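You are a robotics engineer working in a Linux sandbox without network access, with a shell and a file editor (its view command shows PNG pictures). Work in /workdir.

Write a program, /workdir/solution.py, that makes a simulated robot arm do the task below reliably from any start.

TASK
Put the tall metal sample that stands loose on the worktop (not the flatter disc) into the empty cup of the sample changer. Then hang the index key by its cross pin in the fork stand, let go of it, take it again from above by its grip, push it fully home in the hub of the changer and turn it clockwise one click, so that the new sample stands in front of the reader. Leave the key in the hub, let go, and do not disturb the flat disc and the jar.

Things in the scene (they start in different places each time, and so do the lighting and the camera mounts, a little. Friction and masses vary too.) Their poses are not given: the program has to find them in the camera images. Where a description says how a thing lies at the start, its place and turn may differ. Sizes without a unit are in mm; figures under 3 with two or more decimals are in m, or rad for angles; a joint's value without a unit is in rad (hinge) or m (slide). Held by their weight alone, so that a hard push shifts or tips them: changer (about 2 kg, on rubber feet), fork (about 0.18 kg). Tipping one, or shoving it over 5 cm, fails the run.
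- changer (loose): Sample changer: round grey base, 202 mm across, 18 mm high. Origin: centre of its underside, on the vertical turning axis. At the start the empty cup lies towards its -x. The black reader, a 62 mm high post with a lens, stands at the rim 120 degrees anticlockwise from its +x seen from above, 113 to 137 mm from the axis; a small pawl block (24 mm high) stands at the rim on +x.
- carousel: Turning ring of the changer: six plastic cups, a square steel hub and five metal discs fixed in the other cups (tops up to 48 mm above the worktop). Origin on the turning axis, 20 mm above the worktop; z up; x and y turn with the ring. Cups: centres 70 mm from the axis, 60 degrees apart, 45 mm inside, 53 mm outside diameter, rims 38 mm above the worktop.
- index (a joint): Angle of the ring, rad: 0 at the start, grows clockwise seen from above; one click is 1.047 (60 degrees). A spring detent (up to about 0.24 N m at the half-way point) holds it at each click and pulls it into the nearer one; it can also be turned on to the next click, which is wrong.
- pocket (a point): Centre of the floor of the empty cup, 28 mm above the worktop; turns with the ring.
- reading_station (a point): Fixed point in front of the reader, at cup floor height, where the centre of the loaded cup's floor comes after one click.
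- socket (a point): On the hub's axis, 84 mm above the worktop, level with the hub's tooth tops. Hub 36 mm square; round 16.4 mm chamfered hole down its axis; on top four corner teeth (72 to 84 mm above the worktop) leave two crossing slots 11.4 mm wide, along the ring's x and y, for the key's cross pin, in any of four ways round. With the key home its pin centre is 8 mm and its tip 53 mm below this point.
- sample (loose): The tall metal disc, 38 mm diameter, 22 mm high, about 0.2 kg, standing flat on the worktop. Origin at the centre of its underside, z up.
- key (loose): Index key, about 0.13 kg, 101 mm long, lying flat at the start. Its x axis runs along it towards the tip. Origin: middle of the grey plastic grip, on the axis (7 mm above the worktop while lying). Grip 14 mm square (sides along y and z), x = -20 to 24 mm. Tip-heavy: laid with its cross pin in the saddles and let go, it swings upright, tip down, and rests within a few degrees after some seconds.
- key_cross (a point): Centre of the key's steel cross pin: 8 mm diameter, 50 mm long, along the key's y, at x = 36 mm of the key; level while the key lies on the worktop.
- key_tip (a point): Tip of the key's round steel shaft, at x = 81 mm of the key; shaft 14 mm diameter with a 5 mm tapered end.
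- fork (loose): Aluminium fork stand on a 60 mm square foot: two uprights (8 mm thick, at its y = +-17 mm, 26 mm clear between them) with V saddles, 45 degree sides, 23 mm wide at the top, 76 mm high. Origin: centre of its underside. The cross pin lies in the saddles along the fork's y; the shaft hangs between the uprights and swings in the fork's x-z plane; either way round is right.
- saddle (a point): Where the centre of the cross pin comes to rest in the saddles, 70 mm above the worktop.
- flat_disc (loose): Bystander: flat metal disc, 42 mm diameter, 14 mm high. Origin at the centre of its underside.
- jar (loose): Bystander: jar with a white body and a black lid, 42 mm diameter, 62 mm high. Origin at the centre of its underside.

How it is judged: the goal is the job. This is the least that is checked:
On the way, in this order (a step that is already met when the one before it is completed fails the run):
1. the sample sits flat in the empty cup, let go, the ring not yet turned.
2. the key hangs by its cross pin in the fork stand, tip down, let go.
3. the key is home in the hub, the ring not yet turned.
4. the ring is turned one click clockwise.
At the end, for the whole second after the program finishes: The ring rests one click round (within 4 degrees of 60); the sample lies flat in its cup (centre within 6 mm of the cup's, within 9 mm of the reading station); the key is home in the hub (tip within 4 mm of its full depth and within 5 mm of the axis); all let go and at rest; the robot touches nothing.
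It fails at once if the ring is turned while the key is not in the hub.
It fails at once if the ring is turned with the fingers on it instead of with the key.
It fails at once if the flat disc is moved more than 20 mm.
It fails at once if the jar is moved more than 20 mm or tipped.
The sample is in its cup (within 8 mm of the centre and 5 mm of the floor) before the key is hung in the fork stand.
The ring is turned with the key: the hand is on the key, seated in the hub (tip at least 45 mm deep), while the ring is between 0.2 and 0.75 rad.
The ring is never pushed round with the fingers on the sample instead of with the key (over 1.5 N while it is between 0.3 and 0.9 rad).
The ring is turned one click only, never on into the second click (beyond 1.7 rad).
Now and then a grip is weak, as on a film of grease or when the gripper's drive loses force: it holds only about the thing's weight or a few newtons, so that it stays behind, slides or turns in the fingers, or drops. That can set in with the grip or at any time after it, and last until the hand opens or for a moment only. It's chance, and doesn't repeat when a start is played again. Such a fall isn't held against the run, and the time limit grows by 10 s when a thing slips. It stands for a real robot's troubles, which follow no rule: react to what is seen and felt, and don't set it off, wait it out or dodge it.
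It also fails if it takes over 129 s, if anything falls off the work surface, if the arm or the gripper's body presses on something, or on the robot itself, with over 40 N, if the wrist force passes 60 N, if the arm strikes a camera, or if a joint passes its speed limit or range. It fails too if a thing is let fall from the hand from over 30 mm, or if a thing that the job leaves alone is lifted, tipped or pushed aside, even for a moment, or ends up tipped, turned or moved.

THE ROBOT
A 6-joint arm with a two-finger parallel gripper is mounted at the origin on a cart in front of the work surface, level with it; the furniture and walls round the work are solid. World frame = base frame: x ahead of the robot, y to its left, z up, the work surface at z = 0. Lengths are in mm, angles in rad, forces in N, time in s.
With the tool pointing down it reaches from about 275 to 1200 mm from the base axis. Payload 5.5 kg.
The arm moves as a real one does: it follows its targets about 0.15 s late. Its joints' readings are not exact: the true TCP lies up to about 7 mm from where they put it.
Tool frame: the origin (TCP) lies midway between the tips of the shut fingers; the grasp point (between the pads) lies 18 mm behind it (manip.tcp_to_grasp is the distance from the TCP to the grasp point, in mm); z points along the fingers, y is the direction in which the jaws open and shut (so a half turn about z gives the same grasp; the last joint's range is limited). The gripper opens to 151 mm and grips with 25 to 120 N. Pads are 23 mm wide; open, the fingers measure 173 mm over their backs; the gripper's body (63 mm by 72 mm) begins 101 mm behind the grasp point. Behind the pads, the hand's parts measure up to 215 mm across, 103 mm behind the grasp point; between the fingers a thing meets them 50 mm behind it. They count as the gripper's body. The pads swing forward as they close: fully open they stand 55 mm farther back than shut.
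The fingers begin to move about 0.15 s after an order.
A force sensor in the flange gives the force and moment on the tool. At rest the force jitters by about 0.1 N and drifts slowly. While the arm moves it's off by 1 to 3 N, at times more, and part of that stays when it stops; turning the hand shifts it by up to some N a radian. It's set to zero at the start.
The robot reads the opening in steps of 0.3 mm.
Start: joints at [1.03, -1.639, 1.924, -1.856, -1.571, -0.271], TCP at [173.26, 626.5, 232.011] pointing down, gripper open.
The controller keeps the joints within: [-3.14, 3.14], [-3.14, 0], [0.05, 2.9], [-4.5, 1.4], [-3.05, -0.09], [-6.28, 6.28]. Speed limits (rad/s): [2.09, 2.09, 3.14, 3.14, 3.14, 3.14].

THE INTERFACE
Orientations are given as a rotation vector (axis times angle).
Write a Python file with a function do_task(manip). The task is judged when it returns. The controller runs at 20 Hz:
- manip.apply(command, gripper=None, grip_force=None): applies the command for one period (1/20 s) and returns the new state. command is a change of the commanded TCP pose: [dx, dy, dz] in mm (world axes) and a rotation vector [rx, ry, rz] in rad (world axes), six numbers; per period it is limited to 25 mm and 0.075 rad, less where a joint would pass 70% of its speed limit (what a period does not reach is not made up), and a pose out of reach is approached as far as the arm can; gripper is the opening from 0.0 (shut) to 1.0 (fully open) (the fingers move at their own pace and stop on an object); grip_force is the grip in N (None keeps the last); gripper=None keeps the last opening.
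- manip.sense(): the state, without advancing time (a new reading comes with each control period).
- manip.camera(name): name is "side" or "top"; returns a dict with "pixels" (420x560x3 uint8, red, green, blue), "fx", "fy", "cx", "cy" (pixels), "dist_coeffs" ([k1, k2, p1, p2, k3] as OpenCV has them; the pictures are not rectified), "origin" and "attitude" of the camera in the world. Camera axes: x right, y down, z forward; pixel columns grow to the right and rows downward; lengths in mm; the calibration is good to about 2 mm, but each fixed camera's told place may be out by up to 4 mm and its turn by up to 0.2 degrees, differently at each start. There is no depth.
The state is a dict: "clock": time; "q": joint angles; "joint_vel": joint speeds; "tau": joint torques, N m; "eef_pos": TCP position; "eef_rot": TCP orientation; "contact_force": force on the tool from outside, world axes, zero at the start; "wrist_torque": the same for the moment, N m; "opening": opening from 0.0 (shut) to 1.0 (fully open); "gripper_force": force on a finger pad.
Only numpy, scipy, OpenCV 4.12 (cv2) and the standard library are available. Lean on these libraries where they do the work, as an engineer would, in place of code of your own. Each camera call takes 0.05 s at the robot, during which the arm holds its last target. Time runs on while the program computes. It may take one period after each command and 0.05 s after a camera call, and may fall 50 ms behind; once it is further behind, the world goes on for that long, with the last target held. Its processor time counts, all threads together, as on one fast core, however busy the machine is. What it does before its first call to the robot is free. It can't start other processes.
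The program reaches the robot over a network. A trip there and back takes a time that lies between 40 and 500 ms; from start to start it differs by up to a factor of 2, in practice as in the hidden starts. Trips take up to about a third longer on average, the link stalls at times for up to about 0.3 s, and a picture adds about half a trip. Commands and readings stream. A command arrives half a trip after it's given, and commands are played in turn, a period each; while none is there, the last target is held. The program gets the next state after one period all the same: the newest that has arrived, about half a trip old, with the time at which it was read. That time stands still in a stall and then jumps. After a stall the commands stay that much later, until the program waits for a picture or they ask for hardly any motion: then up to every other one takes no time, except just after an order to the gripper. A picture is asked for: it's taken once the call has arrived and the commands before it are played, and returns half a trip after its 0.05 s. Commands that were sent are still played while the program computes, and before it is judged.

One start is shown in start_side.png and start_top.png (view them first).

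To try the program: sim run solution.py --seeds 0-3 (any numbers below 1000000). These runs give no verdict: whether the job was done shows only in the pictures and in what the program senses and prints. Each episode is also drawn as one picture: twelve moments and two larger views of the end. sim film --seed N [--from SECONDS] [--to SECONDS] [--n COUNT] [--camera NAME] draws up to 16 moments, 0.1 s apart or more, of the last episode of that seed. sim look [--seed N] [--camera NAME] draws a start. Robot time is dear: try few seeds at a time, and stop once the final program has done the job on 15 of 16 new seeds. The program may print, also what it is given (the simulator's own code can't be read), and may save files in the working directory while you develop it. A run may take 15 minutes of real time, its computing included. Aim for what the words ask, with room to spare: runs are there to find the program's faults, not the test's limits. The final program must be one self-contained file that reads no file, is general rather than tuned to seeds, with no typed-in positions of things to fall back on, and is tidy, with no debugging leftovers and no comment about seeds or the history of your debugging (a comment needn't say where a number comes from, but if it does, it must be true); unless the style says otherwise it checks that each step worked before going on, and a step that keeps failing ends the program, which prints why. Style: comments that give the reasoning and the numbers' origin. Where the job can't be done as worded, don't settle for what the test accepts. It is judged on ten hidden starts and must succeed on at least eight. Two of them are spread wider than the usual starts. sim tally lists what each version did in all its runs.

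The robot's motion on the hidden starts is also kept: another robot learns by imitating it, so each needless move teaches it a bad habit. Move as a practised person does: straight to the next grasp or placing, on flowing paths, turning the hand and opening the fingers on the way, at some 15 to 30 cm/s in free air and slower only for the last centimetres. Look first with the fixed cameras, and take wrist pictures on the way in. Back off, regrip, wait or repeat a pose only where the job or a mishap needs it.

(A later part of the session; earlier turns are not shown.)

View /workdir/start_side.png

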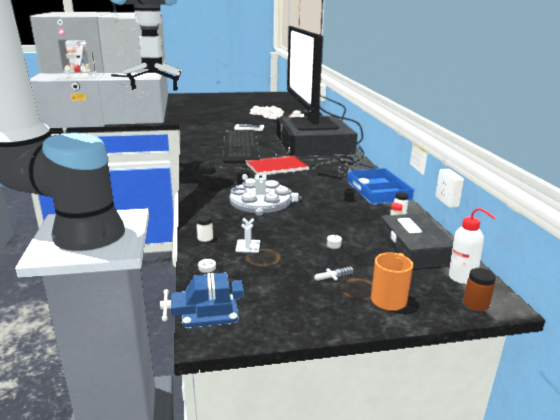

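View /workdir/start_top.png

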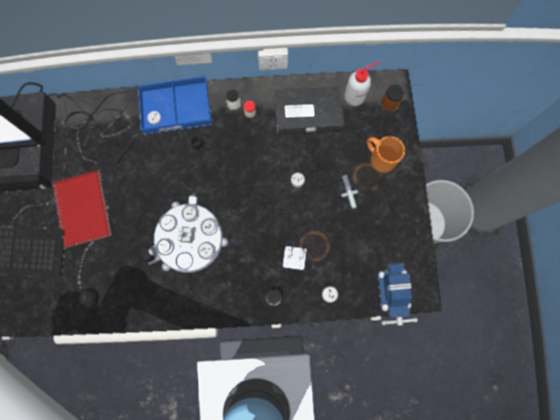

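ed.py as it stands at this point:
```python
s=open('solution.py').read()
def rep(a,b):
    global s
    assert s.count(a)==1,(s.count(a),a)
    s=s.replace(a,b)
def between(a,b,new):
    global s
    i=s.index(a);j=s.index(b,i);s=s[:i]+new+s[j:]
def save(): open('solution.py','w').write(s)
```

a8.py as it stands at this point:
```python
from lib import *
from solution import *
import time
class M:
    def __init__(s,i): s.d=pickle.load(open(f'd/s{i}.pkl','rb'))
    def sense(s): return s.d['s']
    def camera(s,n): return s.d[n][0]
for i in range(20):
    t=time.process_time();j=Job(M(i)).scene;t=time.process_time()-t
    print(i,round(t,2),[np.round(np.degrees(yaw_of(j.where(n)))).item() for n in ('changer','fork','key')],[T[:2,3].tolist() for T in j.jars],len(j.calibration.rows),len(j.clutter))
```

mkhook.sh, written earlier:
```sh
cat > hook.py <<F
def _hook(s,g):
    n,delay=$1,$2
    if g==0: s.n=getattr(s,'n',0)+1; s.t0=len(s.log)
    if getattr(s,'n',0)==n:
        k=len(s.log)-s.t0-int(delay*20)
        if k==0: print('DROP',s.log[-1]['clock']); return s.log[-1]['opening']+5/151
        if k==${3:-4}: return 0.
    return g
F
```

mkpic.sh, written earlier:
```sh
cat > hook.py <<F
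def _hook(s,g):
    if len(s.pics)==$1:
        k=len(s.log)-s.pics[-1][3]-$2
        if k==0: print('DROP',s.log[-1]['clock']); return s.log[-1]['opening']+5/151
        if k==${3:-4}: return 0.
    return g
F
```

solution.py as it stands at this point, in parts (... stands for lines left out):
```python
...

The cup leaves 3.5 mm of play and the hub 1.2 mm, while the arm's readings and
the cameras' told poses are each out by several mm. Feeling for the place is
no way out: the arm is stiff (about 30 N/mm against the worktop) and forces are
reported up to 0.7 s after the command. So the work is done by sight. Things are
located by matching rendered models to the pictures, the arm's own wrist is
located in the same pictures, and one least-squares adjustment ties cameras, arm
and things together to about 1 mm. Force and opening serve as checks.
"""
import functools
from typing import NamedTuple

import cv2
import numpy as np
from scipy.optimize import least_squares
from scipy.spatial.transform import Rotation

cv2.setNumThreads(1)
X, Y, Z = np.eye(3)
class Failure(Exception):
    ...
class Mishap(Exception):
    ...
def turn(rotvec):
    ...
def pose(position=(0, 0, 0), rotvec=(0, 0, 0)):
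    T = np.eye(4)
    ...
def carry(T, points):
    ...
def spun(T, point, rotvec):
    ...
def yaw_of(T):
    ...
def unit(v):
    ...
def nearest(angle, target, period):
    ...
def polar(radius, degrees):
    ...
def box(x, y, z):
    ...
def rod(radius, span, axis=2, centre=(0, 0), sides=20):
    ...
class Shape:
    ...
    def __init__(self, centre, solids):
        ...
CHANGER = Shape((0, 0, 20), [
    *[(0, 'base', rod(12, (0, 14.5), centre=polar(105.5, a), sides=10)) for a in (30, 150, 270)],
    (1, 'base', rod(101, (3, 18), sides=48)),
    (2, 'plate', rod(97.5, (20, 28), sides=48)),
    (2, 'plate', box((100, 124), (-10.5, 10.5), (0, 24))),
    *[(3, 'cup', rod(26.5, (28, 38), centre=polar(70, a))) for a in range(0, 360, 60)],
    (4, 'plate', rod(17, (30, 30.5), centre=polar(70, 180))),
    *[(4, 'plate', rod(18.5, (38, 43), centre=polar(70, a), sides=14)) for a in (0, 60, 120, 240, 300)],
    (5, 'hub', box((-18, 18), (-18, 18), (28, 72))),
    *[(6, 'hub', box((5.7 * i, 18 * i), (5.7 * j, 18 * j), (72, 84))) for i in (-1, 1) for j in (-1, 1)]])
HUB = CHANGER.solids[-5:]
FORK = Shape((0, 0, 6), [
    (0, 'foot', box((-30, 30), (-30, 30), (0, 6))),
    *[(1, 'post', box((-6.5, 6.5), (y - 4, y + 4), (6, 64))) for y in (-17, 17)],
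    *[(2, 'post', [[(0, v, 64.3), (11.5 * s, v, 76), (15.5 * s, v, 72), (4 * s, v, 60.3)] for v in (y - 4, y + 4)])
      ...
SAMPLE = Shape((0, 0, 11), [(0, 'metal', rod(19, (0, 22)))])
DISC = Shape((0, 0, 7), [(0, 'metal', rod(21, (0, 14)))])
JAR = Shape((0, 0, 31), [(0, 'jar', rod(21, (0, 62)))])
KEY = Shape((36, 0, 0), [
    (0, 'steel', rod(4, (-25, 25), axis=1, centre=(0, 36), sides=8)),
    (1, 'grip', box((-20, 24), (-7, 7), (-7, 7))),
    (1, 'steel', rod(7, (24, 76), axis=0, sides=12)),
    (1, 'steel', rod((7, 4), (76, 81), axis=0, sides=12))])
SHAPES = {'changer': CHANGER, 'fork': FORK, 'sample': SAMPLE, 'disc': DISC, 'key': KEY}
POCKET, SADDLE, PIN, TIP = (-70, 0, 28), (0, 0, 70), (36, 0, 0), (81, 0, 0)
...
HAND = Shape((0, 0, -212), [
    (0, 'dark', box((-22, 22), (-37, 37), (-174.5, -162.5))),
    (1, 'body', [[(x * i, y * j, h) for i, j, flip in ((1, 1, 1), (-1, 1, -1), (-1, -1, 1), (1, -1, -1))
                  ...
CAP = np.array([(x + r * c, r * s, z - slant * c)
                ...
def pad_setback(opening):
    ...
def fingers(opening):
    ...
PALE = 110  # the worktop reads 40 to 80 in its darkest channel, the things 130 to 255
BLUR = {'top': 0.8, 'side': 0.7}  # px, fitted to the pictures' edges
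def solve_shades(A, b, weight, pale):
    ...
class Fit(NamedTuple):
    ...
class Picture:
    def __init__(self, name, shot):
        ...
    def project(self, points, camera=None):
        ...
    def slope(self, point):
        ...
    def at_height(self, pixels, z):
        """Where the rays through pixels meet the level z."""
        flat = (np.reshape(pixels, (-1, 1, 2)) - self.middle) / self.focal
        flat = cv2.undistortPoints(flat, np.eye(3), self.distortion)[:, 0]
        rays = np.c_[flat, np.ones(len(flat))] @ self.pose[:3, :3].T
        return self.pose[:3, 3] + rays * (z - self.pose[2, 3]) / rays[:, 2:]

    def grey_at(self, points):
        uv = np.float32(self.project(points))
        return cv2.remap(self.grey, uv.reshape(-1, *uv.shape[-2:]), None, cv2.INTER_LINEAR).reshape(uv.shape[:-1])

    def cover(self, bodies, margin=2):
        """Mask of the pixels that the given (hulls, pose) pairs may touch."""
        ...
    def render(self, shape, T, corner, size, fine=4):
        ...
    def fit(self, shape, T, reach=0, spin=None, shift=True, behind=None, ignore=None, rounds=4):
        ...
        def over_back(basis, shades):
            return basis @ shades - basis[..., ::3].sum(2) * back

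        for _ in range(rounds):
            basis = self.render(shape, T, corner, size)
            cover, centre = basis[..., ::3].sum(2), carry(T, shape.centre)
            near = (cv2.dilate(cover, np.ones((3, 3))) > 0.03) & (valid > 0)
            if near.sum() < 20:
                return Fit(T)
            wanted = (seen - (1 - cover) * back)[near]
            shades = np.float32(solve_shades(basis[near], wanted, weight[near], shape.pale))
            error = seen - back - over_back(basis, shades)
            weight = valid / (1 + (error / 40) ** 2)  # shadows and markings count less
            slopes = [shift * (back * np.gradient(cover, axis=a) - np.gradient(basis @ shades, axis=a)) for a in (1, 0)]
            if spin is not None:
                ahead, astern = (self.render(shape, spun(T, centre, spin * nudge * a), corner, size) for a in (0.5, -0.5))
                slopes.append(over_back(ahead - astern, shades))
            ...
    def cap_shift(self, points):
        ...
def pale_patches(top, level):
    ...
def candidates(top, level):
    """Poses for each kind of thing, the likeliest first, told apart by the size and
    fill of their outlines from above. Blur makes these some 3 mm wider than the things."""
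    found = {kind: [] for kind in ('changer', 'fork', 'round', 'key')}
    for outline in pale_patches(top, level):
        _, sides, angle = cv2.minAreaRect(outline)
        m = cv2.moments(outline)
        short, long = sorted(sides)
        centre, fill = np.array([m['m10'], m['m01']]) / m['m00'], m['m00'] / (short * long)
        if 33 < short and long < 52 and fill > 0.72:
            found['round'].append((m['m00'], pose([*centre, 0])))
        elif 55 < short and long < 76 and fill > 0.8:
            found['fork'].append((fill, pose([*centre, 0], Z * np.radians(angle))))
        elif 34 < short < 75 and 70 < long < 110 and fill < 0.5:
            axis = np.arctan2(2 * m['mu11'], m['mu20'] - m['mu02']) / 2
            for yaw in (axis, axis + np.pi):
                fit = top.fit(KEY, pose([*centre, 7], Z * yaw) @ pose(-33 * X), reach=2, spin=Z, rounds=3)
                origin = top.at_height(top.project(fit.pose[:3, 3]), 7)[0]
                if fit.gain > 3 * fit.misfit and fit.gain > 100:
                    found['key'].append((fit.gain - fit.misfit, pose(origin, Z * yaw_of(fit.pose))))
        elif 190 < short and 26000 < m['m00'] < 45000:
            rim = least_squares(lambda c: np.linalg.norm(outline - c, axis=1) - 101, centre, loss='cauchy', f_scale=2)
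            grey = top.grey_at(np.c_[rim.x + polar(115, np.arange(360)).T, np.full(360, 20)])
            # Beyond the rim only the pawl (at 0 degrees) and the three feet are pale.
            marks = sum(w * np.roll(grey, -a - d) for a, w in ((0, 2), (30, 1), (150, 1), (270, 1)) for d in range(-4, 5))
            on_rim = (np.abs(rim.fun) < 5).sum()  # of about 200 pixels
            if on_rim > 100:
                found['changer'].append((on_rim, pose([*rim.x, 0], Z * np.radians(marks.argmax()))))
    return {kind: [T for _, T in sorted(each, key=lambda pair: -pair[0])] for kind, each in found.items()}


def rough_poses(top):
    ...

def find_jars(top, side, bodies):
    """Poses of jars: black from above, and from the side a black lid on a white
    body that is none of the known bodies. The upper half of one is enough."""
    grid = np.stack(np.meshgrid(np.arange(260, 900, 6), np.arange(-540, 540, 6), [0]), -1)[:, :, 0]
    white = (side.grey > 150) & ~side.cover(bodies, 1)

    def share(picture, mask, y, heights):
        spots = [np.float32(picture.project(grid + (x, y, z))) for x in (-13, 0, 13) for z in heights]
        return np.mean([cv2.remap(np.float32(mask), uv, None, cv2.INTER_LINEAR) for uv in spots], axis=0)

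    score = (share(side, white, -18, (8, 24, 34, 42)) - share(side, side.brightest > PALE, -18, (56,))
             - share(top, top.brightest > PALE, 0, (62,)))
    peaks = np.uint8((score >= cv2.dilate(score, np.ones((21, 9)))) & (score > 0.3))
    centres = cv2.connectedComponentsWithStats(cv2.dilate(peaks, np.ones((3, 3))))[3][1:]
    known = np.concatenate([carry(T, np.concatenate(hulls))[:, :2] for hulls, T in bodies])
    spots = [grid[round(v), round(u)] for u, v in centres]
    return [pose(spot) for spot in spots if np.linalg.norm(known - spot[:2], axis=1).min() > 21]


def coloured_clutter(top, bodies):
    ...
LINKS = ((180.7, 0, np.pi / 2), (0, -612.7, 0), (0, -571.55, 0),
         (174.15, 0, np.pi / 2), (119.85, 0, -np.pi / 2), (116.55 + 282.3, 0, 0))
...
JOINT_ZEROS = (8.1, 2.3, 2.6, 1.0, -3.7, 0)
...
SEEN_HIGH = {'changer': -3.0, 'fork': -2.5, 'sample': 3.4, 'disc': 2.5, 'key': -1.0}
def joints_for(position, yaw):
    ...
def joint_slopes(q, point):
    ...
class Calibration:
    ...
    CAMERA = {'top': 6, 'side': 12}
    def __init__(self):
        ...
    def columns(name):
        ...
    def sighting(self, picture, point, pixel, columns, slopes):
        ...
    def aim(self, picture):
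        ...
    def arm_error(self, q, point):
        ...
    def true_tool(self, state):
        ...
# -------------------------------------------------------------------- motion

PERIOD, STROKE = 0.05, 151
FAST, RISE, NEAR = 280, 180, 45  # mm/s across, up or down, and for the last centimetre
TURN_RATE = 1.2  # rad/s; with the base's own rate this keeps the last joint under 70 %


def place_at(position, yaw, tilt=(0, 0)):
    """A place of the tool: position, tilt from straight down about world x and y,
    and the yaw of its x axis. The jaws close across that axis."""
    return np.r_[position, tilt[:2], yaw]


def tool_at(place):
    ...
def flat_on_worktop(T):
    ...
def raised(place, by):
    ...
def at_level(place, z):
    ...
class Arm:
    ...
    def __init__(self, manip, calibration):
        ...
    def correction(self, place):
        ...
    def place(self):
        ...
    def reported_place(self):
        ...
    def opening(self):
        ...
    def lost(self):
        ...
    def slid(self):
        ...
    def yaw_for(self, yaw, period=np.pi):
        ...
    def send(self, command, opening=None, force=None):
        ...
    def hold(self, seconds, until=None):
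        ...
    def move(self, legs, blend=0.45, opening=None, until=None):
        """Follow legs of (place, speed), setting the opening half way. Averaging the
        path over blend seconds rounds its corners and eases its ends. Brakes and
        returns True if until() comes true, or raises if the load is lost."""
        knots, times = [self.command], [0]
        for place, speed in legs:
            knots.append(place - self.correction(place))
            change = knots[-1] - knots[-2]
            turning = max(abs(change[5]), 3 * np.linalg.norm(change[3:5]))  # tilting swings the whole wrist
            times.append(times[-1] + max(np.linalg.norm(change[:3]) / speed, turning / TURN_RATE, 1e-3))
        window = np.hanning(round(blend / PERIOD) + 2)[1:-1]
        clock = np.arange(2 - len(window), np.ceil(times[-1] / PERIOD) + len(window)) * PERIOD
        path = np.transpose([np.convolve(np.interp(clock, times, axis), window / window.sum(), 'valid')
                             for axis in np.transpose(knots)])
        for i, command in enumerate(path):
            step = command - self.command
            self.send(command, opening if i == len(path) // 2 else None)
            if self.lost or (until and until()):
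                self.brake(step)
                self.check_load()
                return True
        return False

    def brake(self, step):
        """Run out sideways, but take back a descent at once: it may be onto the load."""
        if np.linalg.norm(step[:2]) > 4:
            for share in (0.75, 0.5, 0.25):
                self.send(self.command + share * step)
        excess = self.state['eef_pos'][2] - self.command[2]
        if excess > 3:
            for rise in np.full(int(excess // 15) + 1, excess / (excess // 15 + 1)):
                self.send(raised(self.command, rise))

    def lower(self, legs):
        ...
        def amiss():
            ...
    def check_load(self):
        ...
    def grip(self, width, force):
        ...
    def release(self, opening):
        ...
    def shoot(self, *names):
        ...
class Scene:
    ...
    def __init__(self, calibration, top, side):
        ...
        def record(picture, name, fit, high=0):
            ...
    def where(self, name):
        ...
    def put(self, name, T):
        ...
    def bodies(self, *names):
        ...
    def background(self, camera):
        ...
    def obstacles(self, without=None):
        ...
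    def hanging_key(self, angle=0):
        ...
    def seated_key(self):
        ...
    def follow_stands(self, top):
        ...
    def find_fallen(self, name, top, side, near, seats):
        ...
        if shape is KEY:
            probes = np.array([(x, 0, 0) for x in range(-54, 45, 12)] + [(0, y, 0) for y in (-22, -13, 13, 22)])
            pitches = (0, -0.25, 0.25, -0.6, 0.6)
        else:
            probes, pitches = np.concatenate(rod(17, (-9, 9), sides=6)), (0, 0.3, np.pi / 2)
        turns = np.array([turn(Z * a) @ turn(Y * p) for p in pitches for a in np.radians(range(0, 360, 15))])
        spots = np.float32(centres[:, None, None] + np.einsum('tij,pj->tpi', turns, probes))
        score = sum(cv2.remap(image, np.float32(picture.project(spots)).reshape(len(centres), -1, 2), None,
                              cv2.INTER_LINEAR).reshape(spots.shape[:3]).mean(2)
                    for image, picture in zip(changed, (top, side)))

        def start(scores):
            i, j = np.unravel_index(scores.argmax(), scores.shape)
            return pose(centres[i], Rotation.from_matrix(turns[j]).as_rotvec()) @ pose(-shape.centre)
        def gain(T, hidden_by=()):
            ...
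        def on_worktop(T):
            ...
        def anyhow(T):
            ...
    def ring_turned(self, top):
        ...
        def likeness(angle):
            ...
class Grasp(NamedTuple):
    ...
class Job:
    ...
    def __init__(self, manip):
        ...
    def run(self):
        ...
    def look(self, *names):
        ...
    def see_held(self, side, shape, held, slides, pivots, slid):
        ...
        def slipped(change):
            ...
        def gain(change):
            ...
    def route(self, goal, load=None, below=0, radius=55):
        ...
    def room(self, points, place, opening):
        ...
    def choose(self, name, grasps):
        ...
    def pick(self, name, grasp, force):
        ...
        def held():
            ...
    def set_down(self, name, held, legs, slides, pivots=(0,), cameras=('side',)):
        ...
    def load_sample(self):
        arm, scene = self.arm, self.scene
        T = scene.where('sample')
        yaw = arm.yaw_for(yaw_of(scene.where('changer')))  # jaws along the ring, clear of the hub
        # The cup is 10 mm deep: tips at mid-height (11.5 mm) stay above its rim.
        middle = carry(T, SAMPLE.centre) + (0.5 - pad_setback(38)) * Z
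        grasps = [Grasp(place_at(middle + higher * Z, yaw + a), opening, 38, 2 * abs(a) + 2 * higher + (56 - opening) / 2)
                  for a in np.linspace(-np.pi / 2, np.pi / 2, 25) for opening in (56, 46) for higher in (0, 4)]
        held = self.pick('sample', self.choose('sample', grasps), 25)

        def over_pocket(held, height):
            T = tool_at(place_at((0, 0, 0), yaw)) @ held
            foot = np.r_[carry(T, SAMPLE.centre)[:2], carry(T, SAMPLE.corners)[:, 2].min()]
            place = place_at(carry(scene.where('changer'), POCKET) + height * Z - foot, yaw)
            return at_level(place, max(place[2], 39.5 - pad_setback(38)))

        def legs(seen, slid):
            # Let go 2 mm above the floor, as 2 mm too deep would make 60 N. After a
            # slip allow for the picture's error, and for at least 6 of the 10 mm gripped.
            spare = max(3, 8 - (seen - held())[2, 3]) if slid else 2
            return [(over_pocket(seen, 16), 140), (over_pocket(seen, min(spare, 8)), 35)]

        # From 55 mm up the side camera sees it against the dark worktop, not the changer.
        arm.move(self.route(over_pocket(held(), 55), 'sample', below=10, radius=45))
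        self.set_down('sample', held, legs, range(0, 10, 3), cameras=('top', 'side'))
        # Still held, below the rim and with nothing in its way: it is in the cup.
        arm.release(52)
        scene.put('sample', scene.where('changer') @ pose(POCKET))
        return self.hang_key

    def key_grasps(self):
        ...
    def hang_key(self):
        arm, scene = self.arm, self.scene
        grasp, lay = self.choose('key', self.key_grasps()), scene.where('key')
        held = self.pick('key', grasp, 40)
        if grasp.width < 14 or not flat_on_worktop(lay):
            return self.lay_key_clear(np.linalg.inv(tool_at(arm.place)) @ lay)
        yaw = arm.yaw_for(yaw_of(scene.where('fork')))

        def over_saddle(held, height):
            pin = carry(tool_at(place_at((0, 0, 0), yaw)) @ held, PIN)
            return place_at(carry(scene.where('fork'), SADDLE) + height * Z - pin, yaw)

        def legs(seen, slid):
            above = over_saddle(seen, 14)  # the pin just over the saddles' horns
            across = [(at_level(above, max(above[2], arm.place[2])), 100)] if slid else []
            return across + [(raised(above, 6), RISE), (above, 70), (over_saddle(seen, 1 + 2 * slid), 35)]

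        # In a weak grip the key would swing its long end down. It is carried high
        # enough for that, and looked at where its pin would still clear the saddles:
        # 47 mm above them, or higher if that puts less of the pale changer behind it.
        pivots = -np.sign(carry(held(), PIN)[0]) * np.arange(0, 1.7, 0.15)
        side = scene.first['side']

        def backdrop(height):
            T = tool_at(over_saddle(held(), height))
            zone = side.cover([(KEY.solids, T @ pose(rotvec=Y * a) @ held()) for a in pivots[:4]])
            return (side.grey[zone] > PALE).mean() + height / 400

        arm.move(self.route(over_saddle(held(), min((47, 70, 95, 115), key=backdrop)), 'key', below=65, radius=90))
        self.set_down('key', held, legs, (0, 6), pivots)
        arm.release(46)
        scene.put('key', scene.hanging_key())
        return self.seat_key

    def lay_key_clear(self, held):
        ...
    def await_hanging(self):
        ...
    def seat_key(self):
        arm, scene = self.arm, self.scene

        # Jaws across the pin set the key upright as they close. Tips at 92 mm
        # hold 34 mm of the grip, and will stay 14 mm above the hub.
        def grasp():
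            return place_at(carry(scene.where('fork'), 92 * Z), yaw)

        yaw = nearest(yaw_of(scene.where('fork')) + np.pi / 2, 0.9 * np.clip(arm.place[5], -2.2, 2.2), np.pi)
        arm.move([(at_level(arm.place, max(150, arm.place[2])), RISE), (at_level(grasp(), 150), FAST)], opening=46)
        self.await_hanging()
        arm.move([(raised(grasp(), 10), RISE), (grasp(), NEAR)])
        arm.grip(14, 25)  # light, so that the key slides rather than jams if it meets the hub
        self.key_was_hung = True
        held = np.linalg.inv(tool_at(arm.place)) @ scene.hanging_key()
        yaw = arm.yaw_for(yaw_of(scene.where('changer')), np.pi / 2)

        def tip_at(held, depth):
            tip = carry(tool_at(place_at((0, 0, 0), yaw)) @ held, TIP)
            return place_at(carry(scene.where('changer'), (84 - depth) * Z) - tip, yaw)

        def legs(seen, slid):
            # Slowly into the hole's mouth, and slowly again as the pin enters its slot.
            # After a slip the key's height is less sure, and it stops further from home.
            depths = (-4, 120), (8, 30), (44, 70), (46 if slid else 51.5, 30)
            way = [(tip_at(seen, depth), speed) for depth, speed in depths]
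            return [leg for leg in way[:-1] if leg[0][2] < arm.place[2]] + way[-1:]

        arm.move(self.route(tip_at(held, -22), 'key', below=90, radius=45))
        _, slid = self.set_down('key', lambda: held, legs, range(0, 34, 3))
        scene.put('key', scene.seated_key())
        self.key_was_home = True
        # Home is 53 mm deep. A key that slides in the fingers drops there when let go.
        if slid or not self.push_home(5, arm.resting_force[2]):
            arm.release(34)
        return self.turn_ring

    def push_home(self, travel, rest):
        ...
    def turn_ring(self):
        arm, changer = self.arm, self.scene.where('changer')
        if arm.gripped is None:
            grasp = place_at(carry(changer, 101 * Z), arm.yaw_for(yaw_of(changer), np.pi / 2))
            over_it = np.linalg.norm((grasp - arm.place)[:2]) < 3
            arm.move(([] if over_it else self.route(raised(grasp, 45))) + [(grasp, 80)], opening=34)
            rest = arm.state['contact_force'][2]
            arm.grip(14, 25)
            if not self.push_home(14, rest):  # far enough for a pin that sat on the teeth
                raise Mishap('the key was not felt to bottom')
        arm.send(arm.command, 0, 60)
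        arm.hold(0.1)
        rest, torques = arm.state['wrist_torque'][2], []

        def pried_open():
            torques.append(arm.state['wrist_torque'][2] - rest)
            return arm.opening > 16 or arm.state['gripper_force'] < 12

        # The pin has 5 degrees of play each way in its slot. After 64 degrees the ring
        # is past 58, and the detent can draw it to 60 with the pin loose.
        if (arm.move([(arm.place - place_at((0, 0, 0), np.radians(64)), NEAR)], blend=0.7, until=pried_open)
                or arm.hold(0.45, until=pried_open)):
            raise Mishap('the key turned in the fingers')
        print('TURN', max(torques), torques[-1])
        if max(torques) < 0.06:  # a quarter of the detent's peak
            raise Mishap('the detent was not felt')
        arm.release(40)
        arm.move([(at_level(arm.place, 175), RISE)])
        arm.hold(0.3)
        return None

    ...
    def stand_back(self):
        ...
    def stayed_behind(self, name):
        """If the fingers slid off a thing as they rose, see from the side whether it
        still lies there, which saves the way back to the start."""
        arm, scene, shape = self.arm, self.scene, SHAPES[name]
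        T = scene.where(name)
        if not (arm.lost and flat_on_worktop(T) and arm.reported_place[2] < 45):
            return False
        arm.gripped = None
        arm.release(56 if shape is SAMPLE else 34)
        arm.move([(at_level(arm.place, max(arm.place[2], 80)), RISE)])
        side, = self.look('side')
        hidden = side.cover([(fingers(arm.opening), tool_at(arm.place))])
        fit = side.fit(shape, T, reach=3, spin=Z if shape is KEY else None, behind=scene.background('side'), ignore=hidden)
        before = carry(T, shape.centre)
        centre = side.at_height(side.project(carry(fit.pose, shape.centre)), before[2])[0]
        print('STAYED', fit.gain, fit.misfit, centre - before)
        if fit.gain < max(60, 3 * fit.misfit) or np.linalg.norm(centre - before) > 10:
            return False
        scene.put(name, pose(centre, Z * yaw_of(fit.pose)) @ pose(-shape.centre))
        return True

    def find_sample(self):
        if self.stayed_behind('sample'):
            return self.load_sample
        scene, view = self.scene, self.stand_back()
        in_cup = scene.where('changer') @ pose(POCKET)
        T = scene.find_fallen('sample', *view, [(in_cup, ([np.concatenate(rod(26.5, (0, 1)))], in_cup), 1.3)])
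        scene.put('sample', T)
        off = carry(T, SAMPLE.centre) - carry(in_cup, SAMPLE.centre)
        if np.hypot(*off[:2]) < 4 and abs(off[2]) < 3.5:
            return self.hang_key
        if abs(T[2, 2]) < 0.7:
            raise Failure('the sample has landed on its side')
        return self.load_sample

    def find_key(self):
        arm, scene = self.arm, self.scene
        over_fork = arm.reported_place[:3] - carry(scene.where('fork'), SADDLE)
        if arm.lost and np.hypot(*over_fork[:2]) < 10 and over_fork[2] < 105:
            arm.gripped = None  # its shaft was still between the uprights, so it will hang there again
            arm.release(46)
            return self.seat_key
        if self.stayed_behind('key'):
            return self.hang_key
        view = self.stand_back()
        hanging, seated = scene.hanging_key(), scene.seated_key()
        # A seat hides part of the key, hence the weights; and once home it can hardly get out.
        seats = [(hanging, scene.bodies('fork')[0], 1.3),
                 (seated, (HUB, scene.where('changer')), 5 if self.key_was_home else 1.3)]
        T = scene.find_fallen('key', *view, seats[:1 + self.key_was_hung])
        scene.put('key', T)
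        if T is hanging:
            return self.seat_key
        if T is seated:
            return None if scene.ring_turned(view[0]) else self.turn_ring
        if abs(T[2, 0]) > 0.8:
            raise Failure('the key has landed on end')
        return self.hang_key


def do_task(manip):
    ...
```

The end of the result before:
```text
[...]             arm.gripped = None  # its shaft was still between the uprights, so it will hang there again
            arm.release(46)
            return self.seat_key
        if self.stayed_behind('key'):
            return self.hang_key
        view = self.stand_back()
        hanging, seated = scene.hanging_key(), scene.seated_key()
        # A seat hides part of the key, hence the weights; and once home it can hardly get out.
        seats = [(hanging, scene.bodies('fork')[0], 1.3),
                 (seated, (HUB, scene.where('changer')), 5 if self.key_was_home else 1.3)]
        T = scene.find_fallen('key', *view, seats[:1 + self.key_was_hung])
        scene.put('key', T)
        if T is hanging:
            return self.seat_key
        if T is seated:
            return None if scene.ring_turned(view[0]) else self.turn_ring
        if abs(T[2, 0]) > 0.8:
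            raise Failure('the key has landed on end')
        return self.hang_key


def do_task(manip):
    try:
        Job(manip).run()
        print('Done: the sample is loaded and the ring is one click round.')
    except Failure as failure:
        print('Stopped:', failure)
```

```bash
cd /workdir; cp solution.py dbg_version.py; python3 - <<'E'
import ed,re
from ed import rep,between,save
ed.s=re.sub(r"\n *print\('(HANG|HOME|TURN|STAYED|FALLEN|SEATS|RING|MARK|HELD|GRASP)'[^\n]*","",ed.s)
between("    def share(picture","    peaks = ",'''    def share(picture, mask, y, heights):
        """How much of the mask is set on the jar's left, middle and right: the median of the three."""
        image = np.float32(mask)
        return np.median([np.mean([cv2.remap(image, np.float32(picture.project(grid + (x, y, z))), None, cv2.INTER_LINEAR)
                                   for z in heights], axis=0) for x in (-13, 0, 13)], axis=0)

    score = (share(side, white, -18, (8, 24, 34, 42)) - share(side, side.brightest > PALE, -18, (56,))
             - share(top, top.brightest > PALE, 0, (62,)))
''')
rep("""        image = np.float32(mask)
        return np.median([np.mean([cv2.remap(image, np.float32(picture.project(grid + (x, y, z))), None, cv2.INTER_LINEAR)
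                                   for z in heights], axis=0) for x in (-13, 0, 13)], axis=0)
""","""        values = [[picture.sample(grid + (x, y, z), np.float32(mask)) for z in heights] for x in (-13, 0, 13)]
        return np.median(np.mean(values, axis=1), axis=0)
""")
between("    def grey_at","    def cover",'''    def sample(self, points, image=None):
        """The grey picture's values, or another image's, at an array of world points."""
        uv = np.float32(self.project(points))
        image = self.grey if image is None else image
        return cv2.remap(image, uv.reshape(-1, *uv.shape[-2:]), None, cv2.INTER_LINEAR).reshape(uv.shape[:-1])

''')
ed.s=ed.s.replace(".grey_at(",".sample(")
between("        score = sum(cv2.remap(image","\n        def start","""        score = sum(picture.sample(spots.reshape(len(centres), -1, 3), image).reshape(spots.shape[:3]).mean(2)
                    for image, picture in zip(changed, (top, side)))
""")
rep("""    return [pose(spot) for spot in spots if np.linalg.norm(known - spot[:2], axis=1).min() > 21]""","""    # A jar that would all but touch a known thing is a trick of the two views.
    return [pose(spot) for spot in spots if np.linalg.norm(known - spot[:2], axis=1).min() > 33]""")
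rep("def place_at(position, yaw, tilt=(0, 0)):","def place_at(position, yaw):")
rep('''and the yaw of its x axis. The jaws close across that axis."""
    return np.r_[position, tilt[:2], yaw]''','''and the yaw of its x axis, across which the jaws close. Only commands are
    tilted, to make up for the joints' errors."""
    return np.r_[position, 0, 0, yaw]''')
rep("            turning = max(abs(change[5]), 3 * np.linalg.norm(change[3:5]))  # tilting swings the whole wrist\n","")
rep("turning / TURN_RATE","abs(change[5]) / TURN_RATE")
rep("""            for rise in np.full(int(excess // 15) + 1, excess / (excess // 15 + 1)):
                self.send(raised(self.command, rise))""","""            periods = int(excess // 15) + 1
            for _ in range(periods):
                self.send(raised(self.command, excess / periods))""")
rep("  # light, so that the key slides rather than jams if it meets the hub","  # the least force is ample for a key that hangs straight")
rep("        yaw = nearest(yaw_of(scene.where('fork')) + np.pi / 2, 0.9 * np.clip(arm.place[5], -2.2, 2.2), np.pi)\n","""        # A quarter turn either way would do: take the one that unwinds the wrist.
        # Tips at 150 mm are clear of the swinging grip, which reaches 126 mm.
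        yaw = nearest(yaw_of(scene.where('fork')) + np.pi / 2, 0.9 * np.clip(arm.place[5], -2, 2), np.pi)
""")
rep("return None if scene.ring_turned(view[0]) else self.turn_ring","return None if self.key_was_home and scene.ring_turned(view[0]) else self.turn_ring")
rep("""        T = scene.find_fallen('sample', *view, [(in_cup, ([np.concatenate(rod(26.5, (0, 1)))], in_cup), 1.3)])""","""        cup_wall = [np.concatenate(rod(26.5, (0, 1)))], in_cup  # what hides its foot from the side
        T = scene.find_fallen('sample', *view, [(in_cup, cup_wall, 1.3)])""")
rep("""        grasps = [Grasp(place_at(middle + higher * Z, yaw + a), opening, 38, 2 * abs(a) + 2 * higher + (56 - opening) / 2)
                  for a in np.linspace(-np.pi / 2, np.pi / 2, 25) for opening in (56, 46) for higher in (0, 4)]""","""        # Best is the turn that the cup needs, with 9 mm to spare on each side.
        grasps = [Grasp(place_at(middle + up * Z, yaw + a), opening, 38, 2 * abs(a) + 2 * up + (56 - opening) / 2)
                  for a in np.linspace(-np.pi / 2, np.pi / 2, 25) for opening in (56, 46) for up in (0, 4)]""")
rep("""        fit = side.fit(shape, T, reach=3, spin=Z if shape is KEY else None, behind=scene.background('side'), ignore=hidden)""","""        fit = side.fit(shape, T, reach=3, spin=Z if shape is KEY else None,
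                       behind=scene.background('side'), ignore=hidden)""")
rep("        arm.send(arm.command, 0, 60)\n","        arm.send(arm.command, 0, 60)  # 60 N across the 14 mm square gives 0.84 N m; the detent takes 0.24\n")
rep("        arm.release(46)\n        scene.put('key', scene.hanging_key())","        arm.release(46)  # wide enough for the grip to swing up between the fingers\n        scene.put('key', scene.hanging_key())")
rep("""            slopes = [shift * (back * np.gradient(cover, axis=a) - np.gradient(basis @ shades, axis=a)) for a in (1, 0)]""","""            slopes = [shift * (back * np.gradient(cover, axis=a) - np.gradient(basis @ shades, axis=a))
                      for a in (1, 0)]""")
rep("""                ahead, astern = (self.render(shape, spun(T, centre, spin * nudge * a), corner, size) for a in (0.5, -0.5))""","""                ahead, astern = (self.render(shape, spun(T, centre, spin * nudge * a), corner, size)
                                 for a in (0.5, -0.5))""")
rep("""            marks = sum(w * np.roll(grey, -a - d) for a, w in ((0, 2), (30, 1), (150, 1), (270, 1)) for d in range(-4, 5))""","""            marks = sum(weight * np.roll(grey, -a - d)
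                        for a, weight in ((0, 2), (30, 1), (150, 1), (270, 1)) for d in range(-4, 5))""")
rep("        stop" if 0 else "Force and opening serve as checks.\n","Force and opening serve as checks.\n\nThe pad force shows when a load slides in a weak grip; its new pose is then taken\nfrom a picture. A load that is lost is searched for and picked up again.\n")
save()
E
awk 'length>120{print FILENAME": "FNR}' solution.py; grep -n "print(" solution.py; OMP_NUM_THREADS=1 python3 a8.py | cut -c1-120
cat >> wrap.py <<'E'
_run=Job.run
def _run2(j):
    _run(j); t=j.arm.state['clock']; sc=j.scene; top,side,_=j.stand_back(); C=sc.where('changer')
    patch=np.array([(x,y,44) for x in range(-12,13,2) for y in range(-12,13,2) if np.hypot(x,y)<13]);D=np.array([patch+(*polar(70,a),0) for a in (0,60,120,240,300)])
    cups=lambda a:top.fit(Shape((0,0,20),[(1,'b',rod(101,(3,18),sides=48)),(2,'p',rod(97.5,(20,28),sides=48)),*[(3,'c',rod(26.5,(28,38),centre=polar(70,k))) for k in range(0,360,60)],*[(4,'p',rod(18.5,(38,44),centre=polar(70,k))) for k in range(0,360,60)]]),C,spin=Z,rounds=8).pose
    K=sc.seated_key();opt=dict(behind=sc.background('side'),ignore=side.cover([(HUB,C)],0),shift=False,rounds=1)
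    g={dz:side.fit(KEY,pose(dz*Z)@K,**opt).gain for dz in (-6,-3,0,3,6,12)}
    f=sc.first['side'];m=f.cover([sc.at_first['disc']]+[(JAR.solids,T) for T in sc.jars])&~f.cover([sc.at_first[n] for n in('key','sample','changer','fork')],4)
    print('CHECK t=%.1f turned'%t,sc.ring_turned(top),'off click %.1f deg'%np.degrees(yaw_of(cups(0))-yaw_of(C)),'key dz',max(g,key=g.get),'gain %.0f'%g[0],'bystander px',int((np.abs(side.grey-f.grey)[m]>40).sum()),'moved',sc.moved-{'key','sample'})
Job.run=_run2
E
sed -i 's/        if k==${3:-4}: return 0\./        if k==${3:-4} and s.g==0: return 0./' mkhook.sh mkpic.sh
F='grep -v -e ^1.run -e drawn -e ID -e printed'
bash mkpic.sh 2 128; sed -i 's/k=len(s.log)-s.pics\[-1\]\[3\]-128/k=len(s.log)-122/' hook.py; python3 - <<'E'
import pickle
for sd in (9,21,25):
    d=pickle.load(open(f'/workdir/d/run{sd}.pkl','rb'));print([p[3] for p in d['pics']])
E
```

```text
solution.py: 803
868:                print(f"{self.arm.state['clock']:.1f} s, {step.__name__}: {mishap}")
991:            print(f'the {name} slid or met something on the way down; looking again')
1265:        print('Done: the sample is loaded and the ring is one click round.')
1267:        print('Stopped:', failure)
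0 0.33 [-34.0, 12.0, 107.0] [[332.0, -306.0], [830.0, 72.0], [710.0, 378.0]] 10 1365
1 0.32 [5.0, 161.0, -134.0] [[332.0, -300.0], [890.0, -108.0], [698.0, -66.0]] 10 1034
2 0.3 [-29.0, 156.0, -66.0] [[314.0, -312.0], [416.0, -156.0], [710.0, 402.0]] 10 1498
3 0.3 [31.0, 175.0, -121.0] [[314.0, -312.0], [386.0, -246.0], [890.0, -102.0], [710.0, 378.0]] 9 1119
4 0.28 [-30.0, 161.0, 132.0] [[350.0, -468.0], [314.0, -318.0], [422.0, -222.0], [884.0, -108.0]] 10 1014
5 0.27 [-15.0, 154.0, 99.0] [[326.0, -312.0], [896.0, -126.0], [686.0, -54.0]] 10 1016
6 0.29 [-9.0, 170.0, -79.0] [[890.0, -114.0], [638.0, -24.0], [530.0, 330.0], [710.0, 378.0]] 9 1072
7 0.28 [-19.0, 19.0, -129.0] [[464.0, -378.0], [314.0, -312.0]] 10 1081
8 0.28 [19.0, 172.0, 150.0] [[332.0, -246.0], [890.0, -108.0], [710.0, 372.0]] 9 1008
9 0.28 [19.0, 24.0, 72.0] [[314.0, -282.0], [896.0, -132.0]] 10 1072
10 0.28 [-25.0, 19.0, -94.0] [[314.0, -306.0], [818.0, -162.0], [890.0, -114.0], [662.0, -24.0], [626.0, 306.0], [710.0,
11 0.27 [-33.0, 158.0, 84.0] [[314.0, -312.0], [416.0, -246.0], [890.0, -114.0], [698.0, 372.0]] 9 1431
12 0.27 [-23.0, 157.0, -100.0] [[326.0, -306.0], [884.0, -114.0], [698.0, -6.0], [608.0, 300.0]] 10 1042
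13 0.29 [-17.0, 150.0, 17.0] [[326.0, -312.0], [482.0, -288.0], [890.0, -108.0], [710.0, 378.0]] 10 1107
14 0.28 [25.0, 12.0, -99.0] [[326.0, -318.0], [416.0, -288.0], [830.0, -162.0], [890.0, -102.0]] 10 3320
15 0.28 [-32.0, 172.0, 51.0] [[884.0, -108.0], [638.0, -42.0]] 10 1042
16 0.28 [-11.0, 21.0, 172.0] [[458.0, -426.0], [326.0, -324.0], [890.0, -108.0], [584.0, 252.0]] 10 1053
17 0.27 [-9.0, 6.0, 139.0] [[326.0, -282.0], [890.0, -120.0], [680.0, -42.0], [704.0, 372.0]] 10 1061
18 0.29 [-29.0, 4.0, -77.0] [[806.0, -186.0], [896.0, -132.0], [656.0, -48.0]] 9 952
19 0.29 [-30.0, -178.0, 112.0] [[890.0, -108.0], [704.0, -48.0], [698.0, 396.0]] 9 1022
[0, 0, 139, 139]
[0, 0, 165, 165, 313, 398, 398, 475]
[0, 0, 149, 149, 291, 377, 377, 455]
```

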